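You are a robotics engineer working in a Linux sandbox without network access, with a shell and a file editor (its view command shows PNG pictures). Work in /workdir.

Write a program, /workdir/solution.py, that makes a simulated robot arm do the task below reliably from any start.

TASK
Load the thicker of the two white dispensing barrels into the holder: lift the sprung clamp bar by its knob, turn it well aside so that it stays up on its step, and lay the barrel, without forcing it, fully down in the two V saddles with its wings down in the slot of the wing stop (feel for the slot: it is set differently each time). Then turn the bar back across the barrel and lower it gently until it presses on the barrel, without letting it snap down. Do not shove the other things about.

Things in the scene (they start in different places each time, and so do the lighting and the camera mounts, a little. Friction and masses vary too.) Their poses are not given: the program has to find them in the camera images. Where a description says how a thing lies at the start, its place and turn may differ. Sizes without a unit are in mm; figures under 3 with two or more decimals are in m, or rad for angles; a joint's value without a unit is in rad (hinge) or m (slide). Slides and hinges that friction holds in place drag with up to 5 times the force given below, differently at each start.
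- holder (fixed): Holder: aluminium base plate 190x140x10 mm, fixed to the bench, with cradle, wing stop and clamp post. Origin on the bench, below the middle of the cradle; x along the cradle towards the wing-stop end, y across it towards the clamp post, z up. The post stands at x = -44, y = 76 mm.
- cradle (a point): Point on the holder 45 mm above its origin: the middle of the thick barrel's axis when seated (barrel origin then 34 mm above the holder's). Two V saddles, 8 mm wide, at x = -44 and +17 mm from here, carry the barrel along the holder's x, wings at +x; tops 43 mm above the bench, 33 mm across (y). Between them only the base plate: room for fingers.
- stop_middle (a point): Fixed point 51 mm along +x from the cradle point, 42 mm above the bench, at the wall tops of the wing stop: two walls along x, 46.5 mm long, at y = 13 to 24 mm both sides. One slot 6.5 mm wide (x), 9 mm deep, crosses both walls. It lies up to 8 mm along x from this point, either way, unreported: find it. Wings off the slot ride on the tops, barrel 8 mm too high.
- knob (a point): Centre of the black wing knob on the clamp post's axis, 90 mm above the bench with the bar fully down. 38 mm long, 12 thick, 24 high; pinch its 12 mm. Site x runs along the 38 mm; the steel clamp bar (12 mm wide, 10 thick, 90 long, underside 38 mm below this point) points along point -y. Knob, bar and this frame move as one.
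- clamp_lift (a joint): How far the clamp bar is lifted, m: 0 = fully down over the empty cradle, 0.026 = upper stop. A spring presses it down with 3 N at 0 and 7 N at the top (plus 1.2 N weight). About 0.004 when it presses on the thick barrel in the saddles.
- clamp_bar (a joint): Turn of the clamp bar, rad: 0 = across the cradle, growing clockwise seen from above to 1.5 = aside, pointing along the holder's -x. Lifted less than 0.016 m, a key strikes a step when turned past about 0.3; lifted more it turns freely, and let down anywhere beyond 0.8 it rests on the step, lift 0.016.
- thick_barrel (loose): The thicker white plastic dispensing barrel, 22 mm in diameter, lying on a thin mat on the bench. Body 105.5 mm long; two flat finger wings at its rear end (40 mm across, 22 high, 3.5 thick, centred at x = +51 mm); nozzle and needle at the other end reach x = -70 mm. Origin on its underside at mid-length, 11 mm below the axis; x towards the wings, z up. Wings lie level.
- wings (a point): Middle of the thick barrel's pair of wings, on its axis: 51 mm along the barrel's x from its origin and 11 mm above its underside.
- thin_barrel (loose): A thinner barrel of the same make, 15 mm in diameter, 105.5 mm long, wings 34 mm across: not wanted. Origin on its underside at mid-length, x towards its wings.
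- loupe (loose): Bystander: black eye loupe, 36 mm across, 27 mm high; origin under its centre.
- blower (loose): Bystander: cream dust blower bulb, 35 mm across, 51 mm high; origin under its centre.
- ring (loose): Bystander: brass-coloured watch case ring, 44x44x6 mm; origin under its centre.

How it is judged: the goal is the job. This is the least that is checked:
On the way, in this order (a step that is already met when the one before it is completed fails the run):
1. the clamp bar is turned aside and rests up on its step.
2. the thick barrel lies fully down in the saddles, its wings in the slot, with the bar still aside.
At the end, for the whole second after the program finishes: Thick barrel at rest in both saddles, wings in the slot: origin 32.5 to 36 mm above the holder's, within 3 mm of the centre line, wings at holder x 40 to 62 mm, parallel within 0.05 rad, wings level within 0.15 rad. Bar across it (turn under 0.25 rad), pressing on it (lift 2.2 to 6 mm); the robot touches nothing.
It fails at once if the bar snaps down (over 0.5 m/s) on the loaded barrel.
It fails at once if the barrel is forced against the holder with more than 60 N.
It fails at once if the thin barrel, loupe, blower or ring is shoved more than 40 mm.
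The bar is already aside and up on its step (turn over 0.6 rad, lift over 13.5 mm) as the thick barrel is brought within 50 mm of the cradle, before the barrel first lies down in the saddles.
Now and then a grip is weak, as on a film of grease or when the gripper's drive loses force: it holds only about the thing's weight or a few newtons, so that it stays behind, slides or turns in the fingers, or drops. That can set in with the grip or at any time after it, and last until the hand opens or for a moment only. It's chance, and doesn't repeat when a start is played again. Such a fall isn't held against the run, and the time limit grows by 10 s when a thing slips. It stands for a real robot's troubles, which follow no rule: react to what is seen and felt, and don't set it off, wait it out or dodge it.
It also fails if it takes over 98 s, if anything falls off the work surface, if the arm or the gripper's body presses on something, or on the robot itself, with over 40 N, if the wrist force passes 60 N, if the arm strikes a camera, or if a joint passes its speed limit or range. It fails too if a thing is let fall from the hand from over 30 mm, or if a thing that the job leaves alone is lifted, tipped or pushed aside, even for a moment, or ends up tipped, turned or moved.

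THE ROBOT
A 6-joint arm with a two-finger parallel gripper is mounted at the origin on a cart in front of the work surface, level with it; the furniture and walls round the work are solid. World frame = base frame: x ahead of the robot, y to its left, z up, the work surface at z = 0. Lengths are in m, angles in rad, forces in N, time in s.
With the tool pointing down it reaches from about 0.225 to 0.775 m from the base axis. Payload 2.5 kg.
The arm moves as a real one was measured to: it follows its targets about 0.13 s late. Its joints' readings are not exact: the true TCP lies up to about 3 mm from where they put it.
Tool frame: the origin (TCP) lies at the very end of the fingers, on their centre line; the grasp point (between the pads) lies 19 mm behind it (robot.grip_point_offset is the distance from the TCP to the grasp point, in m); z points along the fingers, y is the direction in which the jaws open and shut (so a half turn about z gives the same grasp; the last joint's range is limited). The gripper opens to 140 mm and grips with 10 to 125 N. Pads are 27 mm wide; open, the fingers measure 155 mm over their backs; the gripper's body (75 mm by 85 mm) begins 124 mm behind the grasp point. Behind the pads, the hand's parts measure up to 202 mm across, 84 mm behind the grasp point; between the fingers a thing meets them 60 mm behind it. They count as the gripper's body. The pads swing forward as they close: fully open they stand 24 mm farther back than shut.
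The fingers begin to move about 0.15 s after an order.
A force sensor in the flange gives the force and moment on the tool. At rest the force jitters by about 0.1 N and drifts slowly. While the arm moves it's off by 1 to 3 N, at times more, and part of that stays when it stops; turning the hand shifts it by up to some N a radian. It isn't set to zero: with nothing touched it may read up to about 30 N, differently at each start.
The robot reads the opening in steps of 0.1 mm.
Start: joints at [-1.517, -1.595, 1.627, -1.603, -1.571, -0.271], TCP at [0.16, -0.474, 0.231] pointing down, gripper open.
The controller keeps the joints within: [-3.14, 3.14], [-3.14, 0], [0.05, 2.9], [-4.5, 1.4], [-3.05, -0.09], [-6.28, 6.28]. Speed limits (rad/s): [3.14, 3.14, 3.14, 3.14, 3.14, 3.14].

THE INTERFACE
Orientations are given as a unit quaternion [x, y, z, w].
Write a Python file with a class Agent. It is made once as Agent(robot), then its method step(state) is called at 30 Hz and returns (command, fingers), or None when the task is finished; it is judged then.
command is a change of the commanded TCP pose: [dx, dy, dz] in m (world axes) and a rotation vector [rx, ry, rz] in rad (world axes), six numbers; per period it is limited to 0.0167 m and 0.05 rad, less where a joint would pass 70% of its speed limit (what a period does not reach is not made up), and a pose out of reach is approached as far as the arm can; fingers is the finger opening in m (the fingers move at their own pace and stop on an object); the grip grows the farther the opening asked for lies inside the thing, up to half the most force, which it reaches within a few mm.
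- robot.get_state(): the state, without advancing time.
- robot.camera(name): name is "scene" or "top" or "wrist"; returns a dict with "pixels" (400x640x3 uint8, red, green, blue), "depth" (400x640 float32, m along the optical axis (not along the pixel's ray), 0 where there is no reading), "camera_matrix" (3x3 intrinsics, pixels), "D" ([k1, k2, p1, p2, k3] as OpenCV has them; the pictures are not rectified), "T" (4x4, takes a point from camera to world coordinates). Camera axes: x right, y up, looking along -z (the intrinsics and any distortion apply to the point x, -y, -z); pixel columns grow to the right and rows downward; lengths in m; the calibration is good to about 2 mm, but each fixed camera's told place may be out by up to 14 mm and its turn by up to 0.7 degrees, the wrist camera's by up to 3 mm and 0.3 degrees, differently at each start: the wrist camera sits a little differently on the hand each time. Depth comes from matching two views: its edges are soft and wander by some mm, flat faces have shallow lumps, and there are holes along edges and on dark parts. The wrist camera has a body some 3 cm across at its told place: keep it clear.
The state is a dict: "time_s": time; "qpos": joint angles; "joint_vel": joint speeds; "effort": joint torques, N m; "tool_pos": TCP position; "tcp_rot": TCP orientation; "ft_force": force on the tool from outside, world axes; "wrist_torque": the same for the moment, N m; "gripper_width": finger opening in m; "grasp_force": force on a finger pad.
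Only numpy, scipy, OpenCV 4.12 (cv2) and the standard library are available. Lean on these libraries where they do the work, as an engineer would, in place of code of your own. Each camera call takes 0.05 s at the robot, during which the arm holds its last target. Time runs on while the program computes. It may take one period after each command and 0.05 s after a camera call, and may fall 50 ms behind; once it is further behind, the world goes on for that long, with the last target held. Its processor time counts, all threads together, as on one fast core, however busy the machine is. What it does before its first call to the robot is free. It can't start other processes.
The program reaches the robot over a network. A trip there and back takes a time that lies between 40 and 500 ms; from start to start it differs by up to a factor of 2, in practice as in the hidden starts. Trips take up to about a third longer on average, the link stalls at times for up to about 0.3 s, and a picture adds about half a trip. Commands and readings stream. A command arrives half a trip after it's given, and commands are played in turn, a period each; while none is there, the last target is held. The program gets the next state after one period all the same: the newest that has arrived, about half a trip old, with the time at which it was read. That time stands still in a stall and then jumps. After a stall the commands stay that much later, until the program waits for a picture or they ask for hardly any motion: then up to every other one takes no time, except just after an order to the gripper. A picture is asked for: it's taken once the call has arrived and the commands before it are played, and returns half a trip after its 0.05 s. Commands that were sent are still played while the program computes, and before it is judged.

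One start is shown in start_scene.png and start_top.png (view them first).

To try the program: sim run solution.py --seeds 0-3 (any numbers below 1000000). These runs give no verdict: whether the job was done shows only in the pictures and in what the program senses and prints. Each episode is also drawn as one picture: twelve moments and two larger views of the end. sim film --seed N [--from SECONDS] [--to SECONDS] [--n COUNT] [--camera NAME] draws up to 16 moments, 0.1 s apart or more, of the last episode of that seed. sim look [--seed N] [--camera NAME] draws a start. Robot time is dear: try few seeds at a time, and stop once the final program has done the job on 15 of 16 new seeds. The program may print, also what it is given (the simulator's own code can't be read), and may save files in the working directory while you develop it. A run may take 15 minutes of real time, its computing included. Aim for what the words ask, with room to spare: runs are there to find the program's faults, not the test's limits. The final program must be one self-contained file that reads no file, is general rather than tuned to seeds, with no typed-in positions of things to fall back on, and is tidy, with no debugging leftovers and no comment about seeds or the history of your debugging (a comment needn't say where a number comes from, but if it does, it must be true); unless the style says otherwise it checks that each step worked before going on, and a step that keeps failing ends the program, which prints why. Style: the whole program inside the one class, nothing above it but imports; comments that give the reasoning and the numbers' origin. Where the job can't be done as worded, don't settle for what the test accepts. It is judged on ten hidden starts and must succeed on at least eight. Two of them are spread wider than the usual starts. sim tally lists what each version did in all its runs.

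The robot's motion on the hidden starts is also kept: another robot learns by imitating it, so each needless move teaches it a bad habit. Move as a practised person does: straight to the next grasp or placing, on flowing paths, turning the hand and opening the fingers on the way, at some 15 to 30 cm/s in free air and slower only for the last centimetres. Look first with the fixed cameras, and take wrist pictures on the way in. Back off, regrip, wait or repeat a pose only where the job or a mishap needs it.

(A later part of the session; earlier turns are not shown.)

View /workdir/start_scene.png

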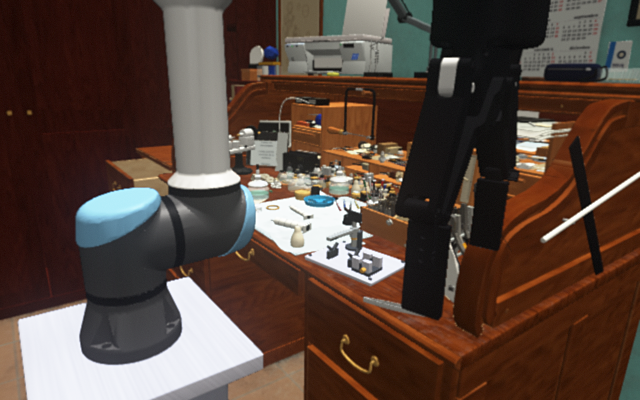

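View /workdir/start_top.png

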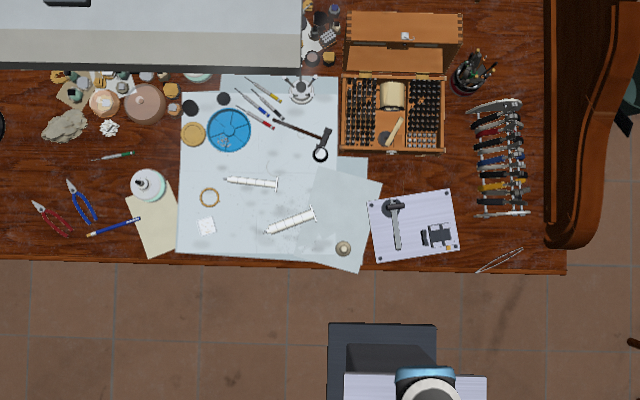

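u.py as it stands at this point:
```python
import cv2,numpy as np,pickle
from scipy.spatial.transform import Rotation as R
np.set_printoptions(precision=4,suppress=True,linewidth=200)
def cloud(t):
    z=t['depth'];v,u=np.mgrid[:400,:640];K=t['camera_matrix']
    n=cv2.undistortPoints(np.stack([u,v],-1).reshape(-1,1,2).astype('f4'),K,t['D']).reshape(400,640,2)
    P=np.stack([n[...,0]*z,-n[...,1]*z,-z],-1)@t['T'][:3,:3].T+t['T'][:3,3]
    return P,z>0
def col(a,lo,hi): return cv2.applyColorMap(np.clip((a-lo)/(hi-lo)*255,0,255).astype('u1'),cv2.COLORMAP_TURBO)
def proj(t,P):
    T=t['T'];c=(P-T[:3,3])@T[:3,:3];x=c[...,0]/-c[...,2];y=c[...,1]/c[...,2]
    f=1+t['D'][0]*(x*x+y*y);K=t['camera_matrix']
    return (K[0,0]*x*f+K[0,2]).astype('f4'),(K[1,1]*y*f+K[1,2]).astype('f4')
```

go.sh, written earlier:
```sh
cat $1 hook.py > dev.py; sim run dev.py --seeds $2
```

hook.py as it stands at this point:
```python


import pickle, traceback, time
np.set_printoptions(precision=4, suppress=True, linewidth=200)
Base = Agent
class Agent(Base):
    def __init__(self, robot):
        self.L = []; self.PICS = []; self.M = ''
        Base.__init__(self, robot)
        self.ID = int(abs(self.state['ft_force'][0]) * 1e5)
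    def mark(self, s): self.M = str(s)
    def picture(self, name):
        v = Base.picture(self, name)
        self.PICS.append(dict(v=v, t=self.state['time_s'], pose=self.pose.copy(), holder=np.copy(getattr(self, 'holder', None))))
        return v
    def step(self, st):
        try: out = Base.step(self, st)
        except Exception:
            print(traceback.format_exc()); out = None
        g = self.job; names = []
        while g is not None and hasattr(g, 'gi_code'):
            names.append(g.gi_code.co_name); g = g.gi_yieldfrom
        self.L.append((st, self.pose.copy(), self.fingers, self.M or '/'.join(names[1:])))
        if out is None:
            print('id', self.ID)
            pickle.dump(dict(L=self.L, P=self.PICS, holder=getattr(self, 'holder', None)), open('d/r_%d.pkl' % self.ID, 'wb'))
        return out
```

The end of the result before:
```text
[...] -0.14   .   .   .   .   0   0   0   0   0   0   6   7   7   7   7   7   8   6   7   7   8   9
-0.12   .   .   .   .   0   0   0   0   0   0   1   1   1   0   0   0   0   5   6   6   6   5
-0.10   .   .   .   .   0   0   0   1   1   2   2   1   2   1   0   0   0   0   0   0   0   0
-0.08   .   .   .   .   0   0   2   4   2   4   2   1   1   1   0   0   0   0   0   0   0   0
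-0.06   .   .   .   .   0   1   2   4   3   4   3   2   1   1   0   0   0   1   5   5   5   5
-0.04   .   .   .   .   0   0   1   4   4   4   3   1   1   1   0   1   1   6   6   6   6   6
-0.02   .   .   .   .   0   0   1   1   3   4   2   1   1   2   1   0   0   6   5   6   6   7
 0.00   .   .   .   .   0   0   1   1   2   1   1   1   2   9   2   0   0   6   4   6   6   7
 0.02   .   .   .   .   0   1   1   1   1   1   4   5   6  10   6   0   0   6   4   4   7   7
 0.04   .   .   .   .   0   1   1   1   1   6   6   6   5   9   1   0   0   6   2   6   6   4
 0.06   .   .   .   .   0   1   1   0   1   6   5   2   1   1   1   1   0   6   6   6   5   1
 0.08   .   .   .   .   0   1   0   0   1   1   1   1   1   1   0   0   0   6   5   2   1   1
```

```bash
cd /workdir; cat > solution.py <<'E'
import itertools
from collections import deque

import cv2
import numpy as np
from scipy.optimize import least_squares
from scipy.spatial.transform import Rotation


class Agent:
    """Opens the clamp, lays the thick barrel in the cradle and closes the clamp on it.

    The top camera finds things roughly; wrist pictures on the way in fix them to about
    0.5 mm; every setting-down ends by touch. The job is a generator that yields one
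    change of the hand's pose per period.

    The hand always points down, so a pose or frame is [x, y, z, yaw], with z up. The
    hand's x points to its camera and the jaws move along its y. A barrel's frame lies
    on its axis and has a fifth entry, the pitch (positive with the wings down).
    Units are m, rad, N and s. Sizes are the task's unless they are called measured.
    """

    PERIOD = 1 / 30
    SPEED = 0.28            # in free air
    TURN_RATE = 1.3         # with the base's own turning, under 70% of the joint limit
    ATTEMPTS = 4

    # Holder, in its own frame. The plate's middle lies at y = 30 mm and its four dark
    # screws (written x + iy) 10 mm in from its edges: measured in wrist pictures.
    SCREWS = np.array([0.085 - 0.03j, -0.085 - 0.03j, 0.085 + 0.09j, -0.085 + 0.09j])
    PLATE_TOP = 0.010
    POST = (-0.044, 0.076)
    SADDLES = np.array([-0.044, 0.017])
    SEAT_Z = 0.045
    WALL_TOP = 0.042
    BAR_TOP = 0.062         # at lift 0
    STEP_LIFT = 0.016
    SWING_LIFT = 0.021      # midway between the step and the upper stop
    CLAMP_LIFT = 0.004

    # Barrel. The four dark graduation rings were measured in wrist pictures.
    RADIUS = 0.011
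    WINGS_X = 0.051
    RINGS = 0.0244 - 0.020 * np.arange(4)

    # Hand.
    OPEN = 0.036            # 7 mm of play each side of the barrel
    SQUEEZE = 0.002         # asking this far inside a thing grips with about 20 N (measured)
    KNOB_GRIP_Z = 0.081     # fingertips 3 mm above the knob's underside, at lift 0
    TIP_BELOW_AXIS = 0.007  # pads well past the barrel's widest line, 4 mm off the mat
    PAD_X = -0.0045         # holder x of the 27 mm pads: 4 mm clear of the rear saddle
    TRAVEL_Z = 0.135        # a carried barrel passes 13 mm over the raised knob

    def __init__(self, robot):
        self.robot = robot
        # Templates are drawn before the first call to the robot, while time is free.
        self.holder_templates = self.draw_templates(self.holder_shape, 0.004, 0.145, 48)
        self.barrel_templates = self.draw_templates(self.barrel_shape, 0.003, 0.078, 60)
        self.state = robot.get_state()
        heading = Rotation.from_quat(self.state["tcp_rot"]).apply([1, 0, 0])
        self.pose = np.r_[self.state["tool_pos"], np.arctan2(heading[1], heading[0])]
        self.start = self.pose.copy()
        self.fingers = self.state["gripper_width"]
        self.forces = deque([self.state["ft_force"]], maxlen=6)
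        self.mount_error = np.zeros(3)      # of the wrist camera, in its own axes
        self.hand_in_camera = None
        self.holder = self.slot = None      # the holder's frame; the slot's x in it
        self.top_error = np.zeros(3)        # takes top-camera places to wrist-camera ones
        self.turn = self.lift = 0.0         # of the bar, as last seen
        self.job = self.run()

    def step(self, state):
        self.state = state
        self.forces.append(state["ft_force"])
        try:
            change = next(self.job)
        except StopIteration:
            return None
        except RuntimeError as reason:
            print(f"Stopped: {reason}.")
            return None
        self.pose = self.pose + change
        return np.r_[change[:3], 0.0, 0.0, change[3]], self.fingers

    # ------------------------------------------------------------------ the job

    def run(self):
        self.calibrate_wrist(self.picture("wrist"))
        points = self.top_points()
        self.holder = self.find_holder(points)
        barrel = self.find_barrel(points)
        if barrel is None:
            raise RuntimeError("the top camera shows no thick barrel")

        yield from self.inspect_holder()
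        barrel[:3] += self.top_error
        yield from self.swing_bar(self.choose_aside(barrel), self.STEP_LIFT)
        yield from self.load_barrel(barrel)
        points = yield from self.swing_bar(0.0, self.CLAMP_LIFT)
        yield from self.glide((self.raised(0.045), 0.15, 0))
        if not self.is_seated(*points):
            raise RuntimeError("the barrel no longer looks seated under the bar")
        print("Done: the barrel is seated and the bar presses on it.")

    def inspect_holder(self):
        """Fly to just above the knob and measure the holder, the slot and the bar."""
        rough = self.holder
        self.fingers = 0.05     # wide enough not to hide the bar, given the top camera's error
        for _ in range(self.ATTEMPTS):
            over_knob = self.at(self.holder, self.POST[0] - 0.01, self.POST[1], 0.14)
            yield from self.glide((over_knob, self.SPEED, 0))
            view, points = self.look()
            if self.fit_holder(view, points, 0.05) and self.read_bar(points):
                self.slot = self.find_slot(view)
                self.top_error = self.holder[:3] - rough[:3]
                return
        raise RuntimeError("the wrist camera cannot make out the holder and its bar")

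    def choose_aside(self, barrel):
        """The widest turn at which the bar keeps out of the hand's way at the barrel.

        Turned aside, the bar overhangs the plate by up to 40 mm, at a height where the
        hand measures 40 by 98 mm (measured). All these turns are well onto the step.
        """
        def clearance(turn):
            bar = self.to_world(self.at(self.holder, *self.POST, 0, -turn),
                                np.outer(np.linspace(0, 0.09, 10), [0, -1, 0]))
            x, y = abs(self.to_frame(barrel[:4], bar)[:, :2] - [self.grasp_x(), 0]).T
            to_hand = np.maximum(x - 0.02, y - 0.049)
            to_barrel = np.maximum(x - 0.07, y - 0.02)
            return min(to_hand.min(), to_barrel.min(), 0.025)
        return max((1.35, 1.2, 1.1, 1.0), key=clearance)

    def swing_bar(self, turn, rest_lift):
        """Lift the bar by its knob, turn it and set it down. Returns the checking look."""
        for _ in range(self.ATTEMPTS + 1):
            self.fingers = self.OPEN
            grip = self.knob_pose(self.turn, self.lift)
            legs = [(grip, 0.08, 0.2)]
            if self.pose[2] > grip[2] + 0.035:      # line up before passing the knob's top
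                legs.insert(0, (grip + [0, 0, 0.035, 0], 0.12, 0))
            yield from self.glide(*legs)
            unloaded = yield from self.pinch(0.012)
            if unloaded is not None:
                yield from self.carry_knob(turn, rest_lift, unloaded)
            yield from self.release()
            view, points = self.look()
            if not self.read_bar(points):
                raise RuntimeError("the bar is not to be seen")
            if abs(self.turn - turn) < 0.16 and abs(self.lift - rest_lift) < 0.002:
                return view, points
            print(f"The bar lies at turn {self.turn:.2f}, lift {self.lift:.4f}: gripping again.")
        raise RuntimeError("the bar keeps ending up in the wrong place")

    def carry_knob(self, turn, rest_lift, unloaded):
        """With the knob in the fingers: up, round and down until the bar is borne."""
        lift_zero = self.holder[2] + self.KNOB_GRIP_Z
        twist_zero = self.state["wrist_torque"][2]

        def slipped():
            # The bar pulls down with 4.2 N at lift 0 and 8.2 N at 26 mm; 3 N of that may
            # be lost in the sensor's error. Turning freely takes about 0.1 N m (measured).
            lift = self.state["tool_pos"][2] - lift_zero
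            pull = unloaded[2] - self.force(3)[2]
            return (lift > self.lift + 0.0025 and pull < 1.2 + 154 * lift
                    or abs(self.state["wrist_torque"][2] - twist_zero) > 0.8)

        whole_way = yield from self.glide((self.knob_pose(self.turn, self.SWING_LIFT), 0.05, 0),
                                          (self.knob_pose(turn, self.SWING_LIFT), 0.05, 0.12),
                                          until=slipped)
        if not whole_way:
            print("The knob slipped.")
            if self.holder[3] - self.pose[3] > 0.3:
                rest_lift = self.STEP_LIFT
            else:
                rest_lift = min(rest_lift, self.lift)
        # Slipped or not, the fingers may open only once the hand pushes rather than pulls.
        yield from self.lower(lift_zero + rest_lift, lift_zero - 0.001,
                              lambda: self.force(2)[2] - unloaded[2] > 1.0)

    def load_barrel(self, barrel):
        """Bring the barrel into the cradle, from wherever it ends up after a mishap."""
        free_spot = None
        for _ in range(self.ATTEMPTS + 1):
            barrel, points = yield from self.inspect_barrel(barrel)
            if free_spot is None:
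                free_spot = barrel
            if self.is_in_seat(barrel):
                laid = True
            elif (yield from self.pick(barrel, points)):
                in_hand = self.to_frame(self.pose, barrel[:3])
                laid = yield from self.deliver(in_hand, free_spot)
                barrel = self.at(self.pose, *in_hand)
                barrel[2] = self.holder[2] + (self.SEAT_Z if laid else self.RADIUS)
            else:
                continue
            if laid:
                self.fingers = self.OPEN
                over_knob = self.knob_pose(self.turn, self.lift + 0.042)
                yield from self.travel(over_knob)
                view, points = self.look()
                self.fit_holder(view, points, 0.005)
                if not self.read_bar(points) or self.turn < 0.8:
                    raise RuntimeError("the bar has not stayed aside")
                if self.is_seated(view, points):
                    return
                print("The barrel is not down in its seat: taking it again.")
        raise RuntimeError("the barrel could not be seated")

    def inspect_barrel(self, guess):
        """Fly to above the barrel, camera over its wings, and measure how it lies."""
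        for _ in range(self.ATTEMPTS):
            self.fingers = self.OPEN
            # Of the two ways round, take the one with less turning to here and on to the
            # cradle, within the last joint's range (which ends near yaw -5.5).
            midway = max((self.pose[3] + self.holder[3]) / 2, -2.15)
            guess = np.r_[guess[:3], self.wrap(guess[3], midway)]
            if abs(self.wrap(guess[3] - self.pose[3])) < 0.3 and self.pose[3] > -5.4:
                guess[3] = self.wrap(guess[3], self.pose[3])
            yield from self.travel(self.at(guess, self.grasp_x(), 0, 0.08))
            view, points = self.look()
            points = points[points[:, 2] < self.pose[2] - 0.01]     # drop the hand itself
            rough = self.find_barrel(points, guess)
            barrel = None if rough is None else self.fit_barrel(view, points, rough)
            if barrel is not None:
                barrel[3] = self.wrap(barrel[3], self.pose[3])
                if abs(barrel[3] - self.pose[3]) < 0.3 and np.hypot(*(barrel - guess)[:2]) < 0.04:
                    return barrel, points
                guess = barrel
            else:
                # Stand back along the way in, out of the top camera's view of the bench.
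                print("The barrel is not here: looking from above.")
                aside = (self.start + self.knob_pose(0, 0.1)) / 2
                yield from self.glide((np.r_[self.pose[:2], aside[2], self.pose[3]], 0.2, 0),
                                      (aside, 0.22, 0.5))
                guess = self.find_barrel(self.top_points())
                if guess is None:
                    break
        raise RuntimeError("the thick barrel is not to be found lying with its wings level")

    def pick(self, barrel, points):
        """Grip the barrel where the fingers have room. Says whether it is in them."""
        x, y, z = self.to_frame(barrel[:4], points).T
        beside = (abs(y) > 0.0145) & (z > -self.TIP_BELOW_AXIS - 0.001) & (z < 0.055)

        def crowding(option):
            # Each finger is 27 by 7.5 mm, here with a 2 mm margin; a few points are noise.
            along, opening = option
            return max(np.sum(beside & (abs(x - along) < 0.0155)
                              & (abs(y) < opening / 2 + 0.0095)) - 5, 0)

        options = itertools.product(self.grasp_x() - np.arange(6) * 0.003, (self.OPEN, 0.029))
        along, self.fingers = option = min(options, key=crowding)
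        grip = self.at(barrel, along, 0, 0) - [0, 0, self.TIP_BELOW_AXIS, 0]
        line_up = (grip + [0, 0, 0.045, 0], 0.15, 0)
        if crowding(option) == 0:
            yield from self.glide(line_up, (grip, 0.08, 0.25))
        else:
            yield from self.glide(line_up)
            free = self.force(6)
            yield from self.lower(grip[2], grip[2], lambda: self.force(2)[2] - free[2] > 3)
        if (yield from self.pinch(2 * self.RADIUS)) is not None:
            return True
        print("No firm grip on the barrel.")
        yield from self.release(option[1])
        return False

    def deliver(self, in_hand, free_spot):
        """Carry the barrel to the cradle and lay it in. Says whether it was left there."""
        over_cradle = self.at(self.holder, self.slot - self.WINGS_X - in_hand[0], 0, 0.095)
        # The slot leaves the wings 1.5 mm each way. If they land on the walls although
        # the pictures agree, feel for it to either side.
        for offset in (0.0, 0.0, -0.002, 0.002):
            yield from self.travel(over_cradle, until=self.hand_empty)
            if self.hand_empty():
                print("The barrel slipped out of the fingers.")
                return False
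            view, points = self.look()
            self.fit_holder(view, points, 0.005)
            rough = self.find_held_barrel(view["hand"], points, in_hand)
            barrel = self.fit_barrel(view, points, rough) if abs(rough[4]) < 0.2 else None
            # The saddles level a slight pitch; a barrel that has slid far would bring the
            # pads down on one of them.
            if (barrel is None or not -0.05 < barrel[4] < 0.12
                    or not -0.024 < self.slot - self.WINGS_X
                    - self.to_frame(view["hand"], barrel[:3])[0] < -0.002):
                print("The barrel has shifted in the fingers: putting it down for a new grip.")
                yield from self.put_back(free_spot, in_hand, rough[4])
                return False
            if (yield from self.seat(barrel, view["hand"], offset)):
                yield from self.release()
                return True
            print("The wings touched the walls, not the slot.")
        raise RuntimeError("the slot cannot be found by sight or touch")

    def seat(self, barrel, hand, offset):
        """Lower the barrel until it touches. Says whether the wings went into the slot."""
        # Aim the wings' lower edge at the slot and the axis along the saddles.
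        pitch = barrel[4]
        origin_x = self.slot + offset - self.WINGS_X + 0.007 * pitch
        # The slot's floor lies 1 mm under the seated wings.
        origin_z = self.SEAT_Z + max(*(pitch * (self.SADDLES - origin_x)),
                                     pitch * self.WINGS_X - 0.001)
        goal = self.at(self.at(self.holder, origin_x, 0, origin_z),
                       *self.to_frame(barrel[:4], hand[:3]), self.wrap(hand[3] - barrel[3]))
        free = self.force(3)
        # Wings off the slot would land 8 mm early, so the feeling begins above that.
        yield from self.glide((goal + [0, 0, 0.0115, 0], 0.09, 0))
        yield from self.lower(goal[2], goal[2] - 0.002,
                              lambda: np.linalg.norm((self.force(2) - free) * [0.5, 0.5, 1]) > 3)
        return self.pose[2] < goal[2] + 0.003

    def put_back(self, spot, in_hand, pitch):
        """Lay a barrel that hangs askew on its old spot, swinging it about its low end."""
        reach = self.WINGS_X + in_hand[0] if pitch > 0 else 0.07 - in_hand[0]
        level = self.at(spot[:4], *(-in_hand))
        level[3] = self.wrap(level[3], max(self.pose[3], -2.15))

        def on_arc(angle):
            return self.at(level, np.sign(pitch) * reach * (1 - np.cos(angle)), 0,
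                           reach * np.sin(angle) + 0.001)

        touch = on_arc(abs(pitch))
        yield from self.travel(touch + [0, 0, 0.015, 0])
        free = self.force(6)
        yield from self.lower(touch[2], touch[2], lambda: self.force(2)[2] - free[2] > 3)
        arc = [(on_arc(angle), 0.03, 0.2) for angle in np.linspace(abs(pitch), 0, 7)[1:]]
        yield from self.glide(*arc, until=lambda: self.force(2)[2] - free[2] > 20)
        yield from self.release()

    def grasp_x(self):
        """Barrel x to grip: as near its middle as lets the pads go between the saddles."""
        return min(0.0, self.PAD_X - (self.slot - self.WINGS_X))

    def knob_pose(self, turn, lift):
        return self.at(self.holder, *self.POST, self.KNOB_GRIP_Z + lift, -turn)

    def is_seated(self, view, points):
        expected = self.at(self.holder, self.slot - self.WINGS_X, 0, self.SEAT_Z)
        barrel = self.fit_barrel(view, points, expected)
        return barrel is not None and self.is_in_seat(barrel)

    def is_in_seat(self, barrel):
        x, y, z = self.to_frame(self.holder, barrel[:3])
        return (abs(x + self.WINGS_X - self.slot) < 0.003 and abs(y) < 0.003
                and abs(z - self.SEAT_Z) < 0.002 and abs(barrel[4]) < 0.04
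                and abs(self.wrap(barrel[3] - self.holder[3])) < 0.04)

    # ------------------------------------------------------------------ moving and feeling

    def glide(self, *legs, until=None):
        """Move through legs of (goal, speed, seconds of overlap with the leg before).

        Each leg eases in and out, and overlapping legs add up, which rounds the corners.
        Returns False if `until` cut the move short.
        """
        changes, here = np.zeros((0, 4)), self.pose
        for goal, speed, overlap in legs:
            way, here = goal - here, goal
            seconds = max(np.linalg.norm(way[:3]) / speed, abs(way[3]) / self.TURN_RATE)
            ease = np.hanning(14 if speed > 0.1 or abs(way[3]) > 0.3 else 8)[1:-1]
            rate = np.convolve(np.ones(int(seconds / self.PERIOD) + 1), ease)
            first = max(len(changes) - round(overlap / self.PERIOD), 0)
            changes = np.pad(changes, ((0, max(first + len(rate) - len(changes), 0)), (0, 0)))
            changes[first:first + len(rate)] += np.outer(rate / rate.sum(), way)
        for change in changes:
            if until is not None and until():
                return False
            yield change
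        return True

    def travel(self, goal, until=None):
        """Go to a pose in one arc over the knob, or straight if it is close by."""
        if np.hypot(*(goal - self.pose)[:2]) < 0.01 and abs(goal[3] - self.pose[3]) < 0.1:
            return (yield from self.glide((goal, 0.15, 0), until=until))
        height = max(self.holder[2] + self.TRAVEL_Z, goal[2])
        legs = [(np.r_[goal[:2], height, goal[3]], self.SPEED, 0.42), (goal, 0.15, 0.4)]
        if self.pose[2] < height:
            legs.insert(0, (self.raised(height - self.pose[2]), 0.22, 0))
        return (yield from self.glide(*legs, until=until))

    def lower(self, expected_z, lowest_z, touched):
        """Sink until `touched`, or to `lowest_z`.

        Contact builds about 15 N per mm (measured) and readings come late. So the target
        is never more than 3 mm below the last height read, and 0.8 mm from the expected
        contact on: that bounds the force however long the link's delay is.
        """
        deadline = self.state["time_s"] + 12
        while not touched() and self.state["time_s"] < deadline:
            z = self.state["tool_pos"][2]
            if z < lowest_z + 0.0003:
                return
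            target = max(z - 0.003, min(z, expected_z) - 0.0008, lowest_z)
            yield np.array([0, 0, np.clip(0.5 * (target - self.pose[2]), -0.0005, 0), 0])

    def pinch(self, thickness):
        """Close on a thing. Returns the force from before touching it; None if no grip."""
        self.fingers = thickness - self.SQUEEZE
        deadline = self.state["time_s"] + 1.5
        unloaded = self.force(4)
        while self.state["time_s"] < deadline:
            if self.state["gripper_width"] > thickness + 0.005:
                unloaded = self.force(4)
            elif self.state["grasp_force"] > 10:
                return unloaded
            yield np.zeros(4)
        return None

    def release(self, opening=OPEN):
        self.fingers = opening
        deadline = self.state["time_s"] + 1.5
        while self.state["gripper_width"] < opening - 0.006 and self.state["time_s"] < deadline:
            yield np.zeros(4)

    def hand_empty(self):
        return (self.state["grasp_force"] < 1
                and self.state["gripper_width"] < self.fingers + 0.0004)

    def force(self, count):
        """Mean of the latest force readings."""
        return np.mean(list(self.forces)[-count:], axis=0)

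    def raised(self, height):
        return self.pose + [0, 0, height, 0]

    # ------------------------------------------------------------------ cameras

    def picture(self, name):
        view = dict(self.robot.camera(name))
        view["T"] = np.array(view["T"], dtype=float)
        return view

    def look(self):
        """A wrist picture, corrected for the camera's mount, and its points."""
        view = self.picture("wrist")
        # The arm lags its target, so the hand's pose is taken from the picture's own.
        tcp, heading = (view["T"] @ self.hand_in_camera).T
        view["hand"] = np.r_[tcp[:3], np.arctan2(heading[1], heading[0])]
        view["T"][:3, 3] -= view["T"][:3, :3] @ self.mount_error
        return view, self.cloud(view)

    def calibrate_wrist(self, view):
        """Find the wrist camera's mount error from the open fingertips in its picture.

        Their inner front corners lie 13.5 mm ahead of the TCP, 70 mm to either side and
        24 mm back. Turning the knob without strain needs this error well under 1 mm.
        """
        corners = np.array([0.0135, 0.0, 0.024])
        hand = np.c_[np.r_[self.pose[:3], 1], [np.cos(self.pose[3]), np.sin(self.pose[3]), 0, 0]]
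        self.hand_in_camera = np.linalg.solve(view["T"], hand)

        def edge(colours, places):
            # Going outwards, where the colour is half way from the finger's to what follows.
            change = np.linalg.norm(colours - colours[:5].mean(axis=0), axis=1)
            first = max(np.argmax(change > 18), 1)
            half = change[first:first + 8].max() / 2
            past = max(np.argmax(change > half), 1)
            return np.interp(half, change[past - 1:past + 1], places[past - 1:past + 1])

        fronts, faces = [], []
        for side in (-1, 1):
            xs, ys = np.arange(-0.007, 0.006, 5e-4), side * np.arange(0.077, 0.062, -2e-4)
            faces.append(edge(self.patch(view, self.pose, xs, ys, corners[2]).mean(axis=1), ys))
            xs, ys = np.arange(0.003, 0.022, 2e-4), faces[-1] + side * np.arange(0.002, 0.005, 5e-4)
            fronts.append(edge(self.patch(view, self.pose, xs, ys, corners[2]).mean(axis=0), xs))
        # The apparent gap between the fingers gives their distance along the line of sight.
        camera = self.to_frame(self.pose, view["T"][:3, 3])
        sight = np.array([np.mean(fronts), np.mean(faces), corners[2]]) - camera
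        seen = camera + sight * self.state["gripper_width"] / (faces[1] - faces[0])
        error = self.to_world(self.pose, seen) - self.to_world(self.pose, corners)
        if abs(fronts[0] - fronts[1]) > 0.003 or np.linalg.norm(error) > 0.009:
            raise RuntimeError("the fingertips are not where the wrist camera should see them")
        self.mount_error = error @ view["T"][:3, :3]

    def top_points(self):
        """The top camera's points within reach, levelled on the bench."""
        points = self.cloud(self.picture("top"), jump=0.1)
        points = points[(abs(points[:, 2]) < 0.15) & (np.hypot(*points[:, :2].T) < 0.85)]
        sample = points[points[:, 0] > 0.25][::7]
        terms, plane = np.c_[sample[:, :2], np.ones(len(sample))], np.zeros(3)
        for tolerance in (0.03, 0.015, 0.008, 0.004, 0.003):
            near = abs(sample[:, 2] - terms @ plane) < tolerance
            plane = np.linalg.lstsq(terms[near], sample[near, 2], rcond=None)[0]
        points[:, 2] -= points[:, :2] @ plane[:2] + plane[2]
        return points + self.top_error

    @staticmethod
    def cloud(view, jump=0.03):
        """World points of a picture, without those smeared across a jump in depth."""
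        depth, square = view["depth"], np.ones((3, 3), np.uint8)
        nearest = cv2.erode(np.where(depth > 0, depth, np.float32(9)), square)
        rows, columns = np.nonzero((depth > 0) & (cv2.dilate(depth, square) - nearest < jump))
        pixels = np.c_[columns, rows].astype(np.float32)[:, None]
        rays = cv2.undistortPoints(pixels, view["camera_matrix"], view["D"])[:, 0]
        local = np.c_[rays[:, 0], -rays[:, 1], -np.ones(len(rays))] * depth[rows, columns, None]
        return local @ view["T"][:3, :3].T + view["T"][:3, 3]

    def patch(self, view, frame, xs, ys, z):
        """Colours on a grid in a frame: columns are xs, rows ys; z may differ by row."""
        grid = np.stack(np.broadcast_arrays(xs, ys[:, None], np.reshape(z, (-1, 1))), axis=-1)
        local = (self.to_world(frame, grid) - view["T"][:3, 3]) @ view["T"][:3, :3] * [1, -1, -1]
        ray = local[..., :2] / local[..., 2:]
        # Only the radial terms: the cameras report no tangential distortion.
        k1, k2, _, _, k3 = view["D"]
        ray *= np.polyval([k3, k2, k1, 1], (ray ** 2).sum(axis=-1, keepdims=True))
        matrix = view["camera_matrix"]
        pixels = (ray * matrix.diagonal()[:2] + matrix[:2, 2]).astype(np.float32)
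        return cv2.remap(view["pixels"], pixels, None, cv2.INTER_LINEAR).astype(np.float32)

    # ------------------------------------------------------------------ finding things roughly

    @staticmethod
    def holder_shape(x, y):
        """Height of the holder, cut off at 45, and the area to compare; all in mm."""
        height = 10.0 * ((abs(x) < 95) & (abs(y - 30) < 70))
        height[(abs(x - 51) < 23) & (abs(y) < 24)] = 20
        height[(abs(x - 51) < 23) & (abs(abs(y) - 18.5) < 5.5)] = 42
        height[(abs(x - 17) < 4) & (abs(y) < 16)] = 38
        height[(abs(x + 47) < 7) & (abs(y - 35) < 48)] = 45
        return height, (abs(x) < 102) & (abs(y - 30) < 77)

    @staticmethod
    def barrel_shape(x, y):
        """Height of the thick barrel and the area to compare; all in mm."""
        height = (11 + np.sqrt(np.maximum(121 - y * y, 0))) * ((abs(x) < 53) & (abs(y) < 11))
        height[(abs(x - 51) < 2) & (abs(y) < 20)] = 22
        height[(abs(x + 58) < 6) & (abs(y) < 4)] = 15
        return height, (abs(x + 3) < 70) & (abs(y) < 23)

    @staticmethod
    def draw_templates(shape, cell, half_size, count):
        """A shape's height map at `count` yaws, softened as the depth pictures are."""
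        half = int(half_size / cell)
        y, x = np.mgrid[-half:half + 1, -half:half + 1] * cell * 1000
        drawn = []
        for yaw in np.linspace(-np.pi, np.pi, count, endpoint=False):
            height, area = shape(x * np.cos(yaw) + y * np.sin(yaw), y * np.cos(yaw) - x * np.sin(yaw))
            height = cv2.GaussianBlur((height / 1000).astype(np.float32), (0, 0), 0.002 / cell)
            drawn.append((yaw, height, area.astype(np.float32)))
        return cell, half, drawn

    @staticmethod
    def match(points, templates, centre, half_size):
        """The best fit of the templates to points about a centre: (rms misfit, frame)."""
        cell, half, drawn = templates
        corner = np.subtract(centre, half_size)
        bins = [low + (np.arange(int(2 * size / cell) + 1) - 0.5) * cell
                for low, size in zip(corner, half_size)]
        total, count = (cv2.GaussianBlur(np.histogram2d(*points[:, :2].T, bins, weights=weights)[0].T
                                         .astype(np.float32), (0, 0), 0.6)
                        for weights in (np.maximum(points[:, 2], 0), None))
        heights = total / (count + 1e-6)
        fits = []
        for yaw, height, area in drawn:
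            misfit, _, place, _ = cv2.minMaxLoc(cv2.matchTemplate(heights, height, cv2.TM_SQDIFF, mask=area))
            fits.append((np.sqrt(abs(misfit) / area.sum()), *(corner + np.add(place, half) * cell), 0, yaw))
        best = min(fits)
        return best[0], np.array(best[1:])

    def find_holder(self, points):
        # The search covers what the arm can reach in front of it.
        misfit, holder = self.match(np.minimum(points, [9, 9, 0.045]), self.holder_templates,
                                    (0.52, 0.1), (0.33, 0.6))
        if misfit > 0.010:      # the holder fits to about 7 mm (measured)
            raise RuntimeError("the top camera shows no holder")
        holder[3] = self.wrap(holder[3], self.pose[3])
        return holder

    def find_barrel(self, points, near=None):
        """The thick barrel's rough frame, near a guess or anywhere in reach; or None."""
        centre, half_size = ((0.52, 0.15), (0.28, 0.5)) if near is None else (near[:2], (0.2, 0.2))
        points = points[(abs(points[:, :2] - centre) < half_size).all(axis=1)]
        # Wipe out the holder's own parts, so that a barrel lying on them is found too.
        x, y, z = self.to_frame(self.holder, points).T
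        bar = self.to_frame(self.at(self.holder, *self.POST, 0, -self.turn), points)
        own = ((z < 0.046) & (abs(y) < 0.036) & ((abs(x - 0.049) < 0.039) | (abs(x + 0.044) < 0.008))
               | (np.hypot(*bar[:, :2].T) < 0.028)
               | (abs(bar[:, 0]) < 0.011) & (abs(bar[:, 1] + 0.05) < 0.05) & (z > 0.04))
        on_plate = (abs(x) < 0.096) & (abs(y - 0.03) < 0.071)
        height = np.where(on_plate, np.minimum(z - self.PLATE_TOP, 2 * self.RADIUS), z) * ~own
        misfit, barrel = self.match(np.c_[points[:, :2], height], self.barrel_templates, centre, half_size)
        if misfit > 0.007:      # lying on the mat it fits to about 3 mm (measured)
            return None
        # A line along its back gives its height and pitch.
        x, y, z = self.to_frame(barrel, points).T
        back = (abs(x) < 0.045) & (abs(y) < 0.005) & ~own
        if back.sum() < 20:
            return None
        slope, top = np.polyfit(x[back], z[back], 1)
        return np.r_[barrel[:2], top - self.RADIUS, barrel[3], -np.arctan(slope)]

    def find_held_barrel(self, hand, points, in_hand):
        """Rough frame of the barrel in the fingers, which may have turned about the pads."""
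        x, y, z = self.to_frame(hand, points).T
        z = z - in_hand[2]
        between = (abs(y) < 0.004) & (np.hypot(x, z) < 0.048)
        x, z = x[between], z[between]
        votes = []
        for pitch in np.arange(-1.6, 1.61, 0.02):
            # Points on its back all lie one radius off its axis.
            counts, edges = np.histogram(x * np.sin(pitch) + z * np.cos(pitch) - self.RADIUS,
                                         np.arange(-0.012, 0.016, 0.001))
            counts = counts[1:] + counts[:-1]
            votes.append((counts.max(), pitch, edges[counts.argmax() + 1]))
        _, pitch, shift = max(votes)
        grip = np.r_[self.at(hand, 0, 0, in_hand[2]), pitch]
        return np.r_[self.at(grip, in_hand[0], 0, shift), pitch]

    # ------------------------------------------------------------------ measuring closely

    def fit_holder(self, view, points, max_shift):
        """Correct the holder's frame from its plate and screws. Says whether it could."""
        x, y, z = self.to_frame(self.holder, points).T
        z, plate = z[(abs(x) < 0.08) & (abs(y - 0.03) < 0.06)], self.PLATE_TOP
        for tolerance in (0.007, 0.003, 0.0015):
            near = z[abs(z - plate) < tolerance]
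            if len(near) < 500:
                return False
            plate = np.median(near)

        # Screw heads measure 8 mm across and stand 1.5 mm proud: 220 cells of 0.5 mm.
        cell = 0.0005
        xs, ys = np.arange(-0.135, 0.135, cell), np.arange(-0.08, 0.14, cell)
        grey = self.patch(view, self.holder, xs, ys, plate + 0.0015).mean(axis=2)
        bare = np.median(grey[np.ix_(abs(ys - 0.055) < 0.02, abs(xs - 0.035) < 0.03)])
        _, _, stats, centres = cv2.connectedComponentsWithStats((grey < 0.7 * bare).astype(np.uint8))
        is_screw = (abs(stats[:, cv2.CC_STAT_AREA] - 220) < 70) & (stats[:, 2:4].max(axis=1) < 21)
        spots = (centres[is_screw] * cell + [xs[0], ys[0]]) @ [1, 1j]

        # Any two spots may be any two screws: keep the pairing that explains the most.
        pairs = []
        for a, b in itertools.permutations(spots, 2):
            for screw_a, screw_b in itertools.combinations(self.SCREWS, 2):
                turn = (b - a) / (screw_b - screw_a)
                shift = a - turn * screw_a
                if abs(abs(turn) - 1) < 0.015 and abs(np.angle(turn)) < 0.25 and abs(shift) < max_shift:
                    i, j = np.nonzero(abs((shift + turn * self.SCREWS)[:, None] - spots) < 0.002)
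                    pairs = max(pairs, list(zip(self.SCREWS[i], spots[j])), key=len)
        if not pairs:
            return False
        model, seen = np.array(pairs).T
        yaw = np.angle(np.vdot(model - model.mean(), seen - seen.mean()))
        shift = seen.mean() - np.exp(1j * yaw) * model.mean()
        self.holder = self.at(self.holder, shift.real, shift.imag, plate - self.PLATE_TOP, yaw)
        return True

    def find_slot(self, view):
        """Holder x of the dark gap in the bright wall tops: where to feel for the slot."""
        xs = np.arange(0.036, 0.066, 0.0002)
        ys = np.r_[np.arange(-0.020, -0.015, 0.001), np.arange(0.015, 0.021, 0.001)]
        grey = self.patch(view, self.holder, xs, ys, self.WALL_TOP).mean(axis=(0, 2))
        bright = np.percentile(grey, 70)
        darkness = np.clip(2 * (bright - grey) / (bright - grey.min() + 1e-6) - 0.5, 0, 1)
        if not 0.004 < darkness.sum() * 0.0002 < 0.009:
            raise RuntimeError("the wing stop shows no slot")
        return darkness @ xs / darkness.sum()

    def read_bar(self, points):
        """Take the bar's turn and lift from its top face. Says whether it was seen."""
        x, y, z = (self.to_frame(self.holder, points) - [*self.POST, self.BAR_TOP]).T
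        # From 30 mm out there is neither knob nor finger; past 70 mm the barrel may lie.
        ring = (abs(np.hypot(x, y) - 0.05) < 0.02) & (z > -0.003) & (z < 0.028)
        turn, lift = np.arctan2(-x[ring], -y[ring]), z[ring]
        counts, turns, lifts = np.histogram2d(
            turn, lift, [np.arange(-0.3, 1.8, 0.04), np.arange(-0.003, 0.029, 0.001)])
        i, j = np.unravel_index(cv2.blur(counts, (3, 5)).argmax(), counts.shape)
        face = (abs(turn - turns[i] - 0.02) < 0.25) & (abs(lift - lifts[j] - 0.0005) < 0.002)
        if face.sum() < 60:
            return False
        self.turn, self.lift = turn[face].mean(), np.median(lift[face])
        return True

    def fit_barrel(self, view, points, rough):
        """The thick barrel's exact frame from a rough one; None if it is not there."""
        barrel = np.r_[rough, 0.0][:5]
        points = points[np.linalg.norm(points - barrel[:3], axis=1) < 0.08]
        for half_width in (0.014, 0.011):
            x, y, z = self.to_frame(barrel, points).T
            back = (x > -0.028) & (x < 0.04) & (abs(y) < half_width) & (abs(z - 0.011) < 0.007)
            if back.sum() < 300:
                return None
            x, y, z = x[back], y[back], z[back]
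            fit = least_squares(
                lambda p: np.hypot(y - p[0] - p[1] * x, z - p[2] + p[3] * x) - self.RADIUS,
                np.zeros(4), loss="soft_l1", f_scale=0.0005)
            side, yaw, up, pitch = fit.x
            barrel = np.r_[self.at(barrel, 0, side, up, yaw), barrel[4] + pitch]
        # Fitted to the thin barrel, the axis would lie only 4 mm above the mat.
        if np.median(abs(fit.fun)) > 0.001 or barrel[2] - self.holder[2] < 0.008:
            return None

        # The wings place it along its axis to a mm or two, the rings then more finely.
        x, y, z = self.to_frame(barrel, points).T
        wings = (abs(x - self.WINGS_X) < 0.018) & (abs(abs(y) - 0.016) < 0.003) & (abs(z - 0.011) < 0.007)
        if wings.sum() < 8:
            return None
        barrel[:3] = self.to_world(barrel, [np.median(x[wings]) - self.WINGS_X, 0, 0])
        shifts, ys = np.arange(-0.005, 0.005, 0.0001), np.arange(-0.006, 0.0061, 0.0005)
        grey = np.mean([self.patch(view, barrel, ring + shifts, ys, np.sqrt(self.RADIUS ** 2 - ys ** 2))
                        for ring in self.RINGS[:3]], axis=(0, 1, 3))
        darkness = np.maximum((np.median(grey) + grey.min()) / 2 - grey, 0)
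        if darkness.max() > 5:
            barrel[:3] = self.to_world(barrel, [darkness @ shifts / darkness.sum(), 0, 0])
        return barrel

    # ------------------------------------------------------------------ frames

    @staticmethod
    def wrap(angle, near=0.0):
        return near + (angle - near + np.pi) % (2 * np.pi) - np.pi

    @staticmethod
    def axes(frame):
        return Rotation.from_euler("ZY", [frame[3], frame[4] if len(frame) > 4 else 0]).as_matrix()

    def to_world(self, frame, points):
        return np.asarray(points) @ self.axes(frame).T + frame[:3]

    def to_frame(self, frame, points):
        return (points - frame[:3]) @ self.axes(frame)

    def at(self, frame, x, y, z, yaw=0.0):
        """The level pose at a place in a frame, turned by `yaw` from it."""
        return np.r_[self.to_world(frame, [x, y, z]), frame[3] + yaw]
E
cat > hook.py <<'E'


import pickle, traceback, time
np.set_printoptions(precision=4, suppress=True, linewidth=200)
Base = Agent
class Agent(Base):
    def __init__(self, robot):
        self.L = []; self.PICS = []; self.M = ''
        Base.__init__(self, robot)
        self.ID = int(abs(self.state['ft_force'][0]) * 1e5)
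    def say(self, *a): print('%5.1f' % self.state['time_s'], *a)
    def picture(self, name):
        v = Base.picture(self, name)
        self.PICS.append(dict(v=v, t=self.state['time_s'], pose=self.pose.copy(), holder=self.holder))
        return v
    def read_bar(self, p):
        r = Base.read_bar(self, p); self.say('bar', r, '%.3f %.1f' % (self.turn, self.lift * 1e3)); return r
    def fit_barrel(self, v, p, rough):
        b = Base.fit_barrel(self, v, p, rough)
        if b is None: self.say('barrel None', rough)
        else: self.say('barrel', np.round(self.to_frame(self.holder, b[:3]) * 1e3 - [self.slot * 1e3 - 51, 0, 0], 1), 'yaw %.3f pitch %.3f' % (self.wrap(b[3] - self.holder[3]), b[4]), 'hand', np.round(self.to_frame(v['hand'], b[:3]) * 1e3, 1))
        return b
    def lower(self, e, l, t):
        t0 = self.state['time_s']; yield from Base.lower(self, e, l, t)
        self.say('lower %.1fs end %.1f mm' % (self.state['time_s'] - t0, (self.pose[2] - e) * 1e3), t())
    def step(self, st):
        try: out = Base.step(self, st)
        except Exception:
            print(traceback.format_exc()); out = None
        g = self.job; names = []
        while g is not None and hasattr(g, 'gi_code'):
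            names.append(g.gi_code.co_name); g = g.gi_yieldfrom
        self.L.append((st, self.pose.copy(), self.fingers, '/'.join(names[1:])))
        if out is None:
            print('id', self.ID, 'slot', self.slot, 'holder', self.holder)
            pickle.dump(dict(L=self.L, P=self.PICS, holder=self.holder), open('d/r_%d.pkl' % self.ID, 'wb'))
        return out
E
cat > t7.py <<'E'
from u import *
import glob,time
from solution import Agent
class Rb:
    def __init__(s,d): s.d=d
    def get_state(s): return s.d['st']
    def camera(s,n): return s.d[n]
for f in sorted(glob.glob('d/cap*')):
    A=Agent(Rb(pickle.load(open(f,'rb'))));t=time.process_time()
    A.calibrate_wrist(A.picture('wrist'));P=A.top_points();m=A.match;sc=[]
    def mm(*a): r=m(*a);sc.append(r[0]*1e3);return r
    A.match=mm;A.holder=A.find_holder(P);b=A.find_barrel(P);t=time.process_time()-t
    q=A.to_frame(b,P);P2=P.copy();P2[(abs(q[:,0])<.075)&(abs(q[:,1])<.025),2]=0;b2=A.find_barrel(P2)
    q=A.to_frame(A.holder,P);P2=P.copy();P2[(abs(q[:,0])<.11)&(abs(q[:,1]-.03)<.08),2]=0
    try:A.find_holder(P2)
    except RuntimeError: pass
    A.slot=.051
    print(f[5:],'%.2f'%t,A.mount_error*1e3,A.holder,b,np.round(sc,1),A.choose_aside(b))
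E
python3 t7.py
```

```text
0.pkl 1.04 [ 1.5895 -3.3026  0.4431] [ 0.486   0.004   0.     -1.8326] [ 0.561   0.226   0.0104  2.0944 -0.0032] [ 6.5  2.9  6.5 11.3] 1.35
_115719.pkl 1.02 [ 1.8059  1.0956 -0.6932] [ 0.474   0.004   0.     -1.7017] [0.546  0.286  0.0085 0.6283 0.033 ] [ 7.   3.3  5.8 11.1] 1.35
_167120.pkl 0.96 [ 0.2143 -1.9872  0.8854] [ 0.486   0.124   0.     -1.7017] [ 0.462   0.397   0.0094 -0.733  -0.018 ] [ 6.2  2.6  6.6 11.6] 1.35
_214140.pkl 1.04 [-1.207  -2.8671 -1.7204] [ 0.462   0.08    0.     -1.8326] [ 0.54    0.244   0.0095 -2.9322 -0.0189] [ 6.3  3.4  6.8 11. ] 1.0
_21550.pkl 1.07 [ 0.0912 -2.3371  0.4794] [ 0.47    0.096   0.     -1.4399] [0.537  0.346  0.0101 0.6283 0.0012] [ 6.5  2.6  6.1 11. ] 1.35
_24447.pkl 1.02 [ 1.6003 -3.4317 -0.9251] [ 0.506   0.008   0.     -1.8326] [ 0.546   0.331   0.0093 -1.2566  0.0011] [ 6.5  2.8  6.5 11.3] 1.35
_281988.pkl 0.94 [ 0.8926 -1.6202  1.4736] [ 0.478   0.008   0.     -1.5708] [ 0.513   0.316   0.0091  1.1519 -0.0144] [ 6.8  2.9  6.6 11.4] 1.35
_285565.pkl 0.99 [ 1.726  -2.2008  2.2551] [ 0.478   0.004   0.     -1.7017] [ 0.489   0.43    0.009  -1.885   0.0039] [ 6.7  3.2  4.9 10.7] 1.35
_298554.pkl 0.97 [ 2.2449 -1.3333  0.9958] [ 0.474  -0.004   0.     -1.4399] [ 0.579   0.403   0.0108  1.7802 -0.0011] [ 6.2  3.5  6.8 10.8] 1.35
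_461111.pkl 1.06 [ 2.208  -3.5702 -1.5155] [ 0.478   0.004   0.     -1.8326] [ 0.546   0.262   0.0089  1.6755 -0.003 ] [ 6.5  3.5  5.3 10.2] 1.35
_723969.pkl 1.08 [ 1.0264 -0.2785 -2.196 ] [ 0.462   0.012   0.     -1.8326] [0.531  0.361  0.0104 1.885  0.0236] [ 6.3  3.1  6.6 11.3] 1.35
_75082.pkl 0.95 [-1.2418 -2.6651  0.4335] [ 0.478   0.04    0.     -1.4399] [ 0.552   0.346   0.0096 -2.9322  0.0155] [ 6.5  3.   6.4 11.3] 1.35
```

```bash
cd /workdir; sed -i 's/self.holder_shape, 0.004, 0.145, 48/self.holder_shape, 0.006, 0.145, 48/' solution.py; python3 t7.py | cut -c1-150; sh go.sh solution.py 7-10
```

```text
0.pkl 0.92 [ 1.5895 -3.3026  0.4431] [ 0.49    0.004   0.     -1.8326] [ 0.561   0.226   0.0104  2.0944 -0.0032] [ 7.   2.9  6.5 11.2] 1.35
_115719.pkl 0.91 [ 1.8059  1.0956 -0.6932] [ 0.472   0.004   0.     -1.7017] [0.546  0.286  0.0085 0.6283 0.033 ] [ 7.5  3.3  5.8 11.1] 1.35
_167120.pkl 0.95 [ 0.2143 -1.9872  0.8854] [ 0.484   0.124   0.     -1.7017] [ 0.462   0.397   0.0094 -0.733  -0.018 ] [ 6.9  2.6  6.6 11.1] 1.35
_214140.pkl 0.90 [-1.207  -2.8671 -1.7204] [ 0.46    0.082   0.     -1.8326] [ 0.54    0.244   0.0095 -2.9322 -0.0189] [ 6.7  3.4  6.8 11. ] 1.0
_21550.pkl 0.99 [ 0.0912 -2.3371  0.4794] [ 0.472   0.094   0.     -1.4399] [0.537  0.346  0.0101 0.6283 0.0012] [ 7.2  2.6  6.1 11.1] 1.35
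_24447.pkl 0.92 [ 1.6003 -3.4317 -0.9251] [ 0.502   0.01    0.     -1.8326] [ 0.546   0.331   0.0093 -1.2566  0.0011] [ 7.2  2.8  6.5 11.6] 1.35
_281988.pkl 0.96 [ 0.8926 -1.6202  1.4736] [ 0.478   0.01    0.     -1.5708] [ 0.513   0.316   0.0091  1.1519 -0.0144] [ 7.2  2.9  6.6 11.2] 1.35
_285565.pkl 0.96 [ 1.726  -2.2008  2.2551] [ 0.478   0.004   0.     -1.7017] [ 0.489   0.43    0.009  -1.885   0.0039] [ 7.3  3.2  4.9 10.5] 1.35
_298554.pkl 0.87 [ 2.2449 -1.3333  0.9958] [ 0.472  -0.002   0.     -1.4399] [ 0.579   0.403   0.0108  1.7802 -0.0011] [ 6.9  3.5  6.8 11.3] 1.35
_461111.pkl 0.93 [ 2.208  -3.5702 -1.5155] [ 0.478   0.004   0.     -1.8326] [ 0.546   0.262   0.0089  1.6755 -0.003 ] [ 6.8  3.5  5.3 10.6] 1.35
_723969.pkl 0.99 [ 1.0264 -0.2785 -2.196 ] [ 0.46    0.016   0.     -1.8326] [0.531  0.361  0.0104 1.885  0.0236] [ 7.2  3.1  6.6 10.8] 1.35
_75082.pkl 0.95 [-1.2418 -2.6651  0.4335] [ 0.478   0.04    0.     -1.4399] [ 0.552   0.346   0.0096 -2.9322  0.0155] [ 6.8  3.   6.4 11. ] 1.35
seed 7: ran (12.77 s, 0.39 s of it while the program computed)
  peaks (forces smoothed over 0.04 s; joint_speed as a share of its limit): {'wrist_N': 8.32, 'joint_speed': 0.41}
  printed:
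      3.8 bar True 0.057 -0.1
      7.9 lower 0.7s end -0.8 mm True
      8.3 bar True 1.327 15.9
     11.1 barrel [-262.8  -56.2   13.2] yaw 0.947 pitch 0.001 hand [  2.4  -1.9 -77.7]
    Traceback (most recent call last):
      File "/workdir/dev.py", line 752, in step
        try: out = Base.step(self, st)
                   ~~~~~~~~~^^^^^^^^^^
      File "/workdir/dev.py", line 76, in step
        change = next(self.job)
      File "/workdir/dev.py", line 98, in run
        yield from self.load_barrel(barrel)
      File "/workdir/dev.py", line 185, in load_barrel
        barrel, points = yield from self.inspect_barrel(barrel)
                         ^^^^^^^^^^^^^^^^^^^^^^^^^^^^^^^^^^^^^^
      File "/workdir/dev.py", line 227, in inspect_barrel
        if abs(barrel[3] - self.pose[3]) < 0.3 and np.hypot(*(barrel - guess)[:2]) < 0.04:
                                                              ~~~~~~~^~~~~~~
    ValueError: operands could not be broadcast together with shapes (5,) (4,) 
    
    id 167120 slot 0.04788867784857697 holder [ 0.4833  0.1297 -0.0007 -1.6956]
seed 8: ran (13.42 s, 0.42 s of it while the program computed)
  peaks (forces smoothed over 0.04 s; joint_speed as a share of its limit): {'wrist_N': 9.63, 'joint_speed': 0.4}
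  printed:
      3.6 bar True 0.031 -0.3
      7.8 lower 0.6s end -0.9 mm True
      8.1 bar True 1.326 15.4
     11.6 barrel [-244.2  103.5   12.9] yaw 2.048 pitch 0.002 hand [ 12.6   1.5 -79.1]
    Traceback (most recent call last):
      File "/workdir/dev.py", line 752, in step
        try: out = Base.step(self, st)
                   ~~~~~~~~~^^^^^^^^^^
      File "/workdir/dev.py", line 76, in step
        change = next(self.job)
      File "/workdir/dev.py", line 98, in run
        yield from self.load_barrel(barrel)
      File "/workdir/dev.py", line 185, in load_barrel
        barrel, points = yield from self.inspect_barrel(barrel)
                         ^^^^^^^^^^^^^^^^^^^^^^^^^^^^^^^^^^^^^^
      File "/workdir/dev.py", line 227, in inspect_barrel
        if abs(barrel[3] - self.pose[3]) < 0.3 and np.hypot(*(barrel - guess)[:2]) < 0.04:
                                                              ~~~~~~~^~~~~~~
    ValueError: operands could not be broadcast together with shapes (5,) (4,) 
    
    id 21550 slot 0.05649221179252643 holder [ 0.4669  0.1049  0.0003 -1.4187]
seed 9: ran (11.68 s, 0.44 s of it while the program computed)
  peaks (forces smoothed over 0.04 s; joint_speed as a share of its limit): {'wrist_N': 14.89, 'joint_speed': 0.56}
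  printed:
      3.4 bar True -0.004 -0.3
      7.5 lower 0.6s end -0.8 mm True
      7.8 bar True 1.326 15.7
     10.1 barrel [-386.5  162.9   13. ] yaw -3.079 pitch 0.001 hand [  7.3   5.7 -79.2]
    Traceback (most recent call last):
      File "/workdir/dev.py", line 752, in step
        try: out = Base.step(self, st)
                   ~~~~~~~~~^^^^^^^^^^
      File "/workdir/dev.py", line 76, in step
        change = next(self.job)
      File "/workdir/dev.py", line 98, in run
        yield from self.load_barrel(barrel)
      File "/workdir/dev.py", line 185, in load_barrel
        barrel, points = yield from self.inspect_barrel(barrel)
                         ^^^^^^^^^^^^^^^^^^^^^^^^^^^^^^^^^^^^^^
      File "/workdir/dev.py", line 227, in inspect_barrel
        if abs(barrel[3] - self.pose[3]) < 0.3 and np.hypot(*(barrel - guess)[:2]) < 0.04:
                                                              ~~~~~~~^~~~~~~
    ValueError: operands could not be broadcast together with shapes (5,) (4,) 
    
    id 298554 slot 0.05419330756599128 holder [ 0.461  -0.0036 -0.0012 -1.4221]
seed 10: ran (11.17 s, 0.47 s of it while the program computed)
  peaks (forces smoothed over 0.04 s; joint_speed as a share of its limit): {'wrist_N': 14.62, 'joint_speed': 0.4}
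  printed:
      3.6 bar True 0.020 -0.3
      7.7 lower 0.8s end -0.8 mm True
      8.0 bar True 0.963 15.6
      9.5 barrel [-167.5   54.8   13.1] yaw -1.256 pitch -0.004 hand [ -2.6   0.2 -78.4]
    Traceback (most recent call last):
      File "/workdir/dev.py", line 752, in step
        try: out = Base.step(self, st)
                   ~~~~~~~~~^^^^^^^^^^
      File "/workdir/dev.py", line 76, in step
        change = next(self.job)
      File "/workdir/dev.py", line 98, in run
        yield from self.load_barrel(barrel)
      File "/workdir/dev.py", line 185, in load_barrel
        barrel, points = yield from self.inspect_barrel(barrel)
                         ^^^^^^^^^^^^^^^^^^^^^^^^^^^^^^^^^^^^^^
      File "/workdir/dev.py", line 227, in inspect_barrel
        if abs(barrel[3] - self.pose[3]) < 0.3 and np.hypot(*(barrel - guess)[:2]) < 0.04:
                                                              ~~~~~~~^~~~~~~
    ValueError: operands could not be broadcast together with shapes (5,) (4,) 
    
    id 214140 slot 0.045230139555573756 holder [ 0.4581  0.0772 -0.0009 -1.7351]
seed 7 drawn, picture: /workdir/pics/film_20_7.png
seed 8 drawn, picture: /workdir/pics/film_20_8.png
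seed 9 drawn, picture: /workdir/pics/film_20_9.png
seed 10 drawn, picture: /workdir/pics/film_20_10.png
4 run
```

```bash
cd /workdir; python3 - <<'E'
s=open('solution.py').read()
s=s.replace("np.hypot(*(barrel - guess)[:2]) < 0.04","np.hypot(*(barrel[:2] - guess[:2])) < 0.04")
s=s.replace("points = yield from self.swing_bar(0.0","last_look = yield from self.swing_bar(0.0").replace("is_seated(*points)","is_seated(*last_look)")
open('solution.py','w').write(s)
E
sh go.sh solution.py 10; sh go.sh solution.py 9
```

```text
seed 10: ran (29.62 s, 0.38 s of it while the program computed)
  peaks (forces smoothed over 0.04 s; joint_speed as a share of its limit): {'wrist_N': 13.86, 'joint_speed': 0.5}
  printed:
      3.5 bar True 0.022 -0.3
      7.7 lower 0.8s end -0.8 mm True
      8.0 bar True 0.964 15.6
      9.5 barrel [-167.5   54.9   13. ] yaw -1.260 pitch -0.003 hand [ -2.6   0.3 -78.4]
     15.6 lower 5.2s end 0.0 mm False
     18.0 barrel [  0.6   0.4 104.4] yaw 0.002 pitch 0.001 hand [6.  0.1 7.2]
     20.4 lower 1.5s end -1.1 mm True
     22.3 bar True 0.970 15.4
     22.3 barrel [ 0.  -0.2 44.5] yaw 0.001 pitch 0.001 hand [ 82.2 -13.1 -94.1]
     27.0 lower 2.1s end -1.7 mm True
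     27.4 bar True -0.013 2.6
     28.2 barrel [-0.2 -0.1 44.5] yaw -0.001 pitch 0.002 hand [ 38.  -76.1 -38.9]
    Done: the barrel is seated and the bar presses on it.
    id 214140 slot 0.045230387352194715 holder [ 0.4577  0.0771 -0.0007 -1.7353]
seed 10 drawn, picture: /workdir/pics/film_21_10.png
1 run
seed 9: ran (27.38 s, 0.38 s of it while the program computed)
  peaks (forces smoothed over 0.04 s; joint_speed as a share of its limit): {'wrist_N': 14.54, 'joint_speed': 0.56}
  printed:
      3.3 bar True -0.007 -0.4
      7.4 lower 0.6s end -0.8 mm True
      7.7 bar True 1.326 15.7
     10.0 barrel [-386.5  162.9   13. ] yaw -3.080 pitch 0.004 hand [  7.2   5.7 -79.2]
     15.2 barrel [  0.5   0.4 105.2] yaw 0.004 pitch 0.001 hand [7.7 0.  7.2]
     17.5 lower 1.4s end -0.8 mm True
     19.6 bar True 1.331 15.6
     19.6 barrel [ 0.7 -0.1 44.9] yaw 0.000 pitch 0.000 hand [ 84.5  25.5 -93.7]
     24.8 lower 2.2s end -1.2 mm True
     25.1 bar True -0.016 2.8
     26.0 barrel [ 0.7  0.1 45. ] yaw 0.000 pitch -0.006 hand [ 47.9 -75.9 -38.8]
    Done: the barrel is seated and the bar presses on it.
    id 298554 slot 0.05419307216484574 holder [ 0.4605 -0.0033 -0.0012 -1.4232]
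seed 9 drawn, picture: /workdir/pics/film_22_9.png
1 run
```

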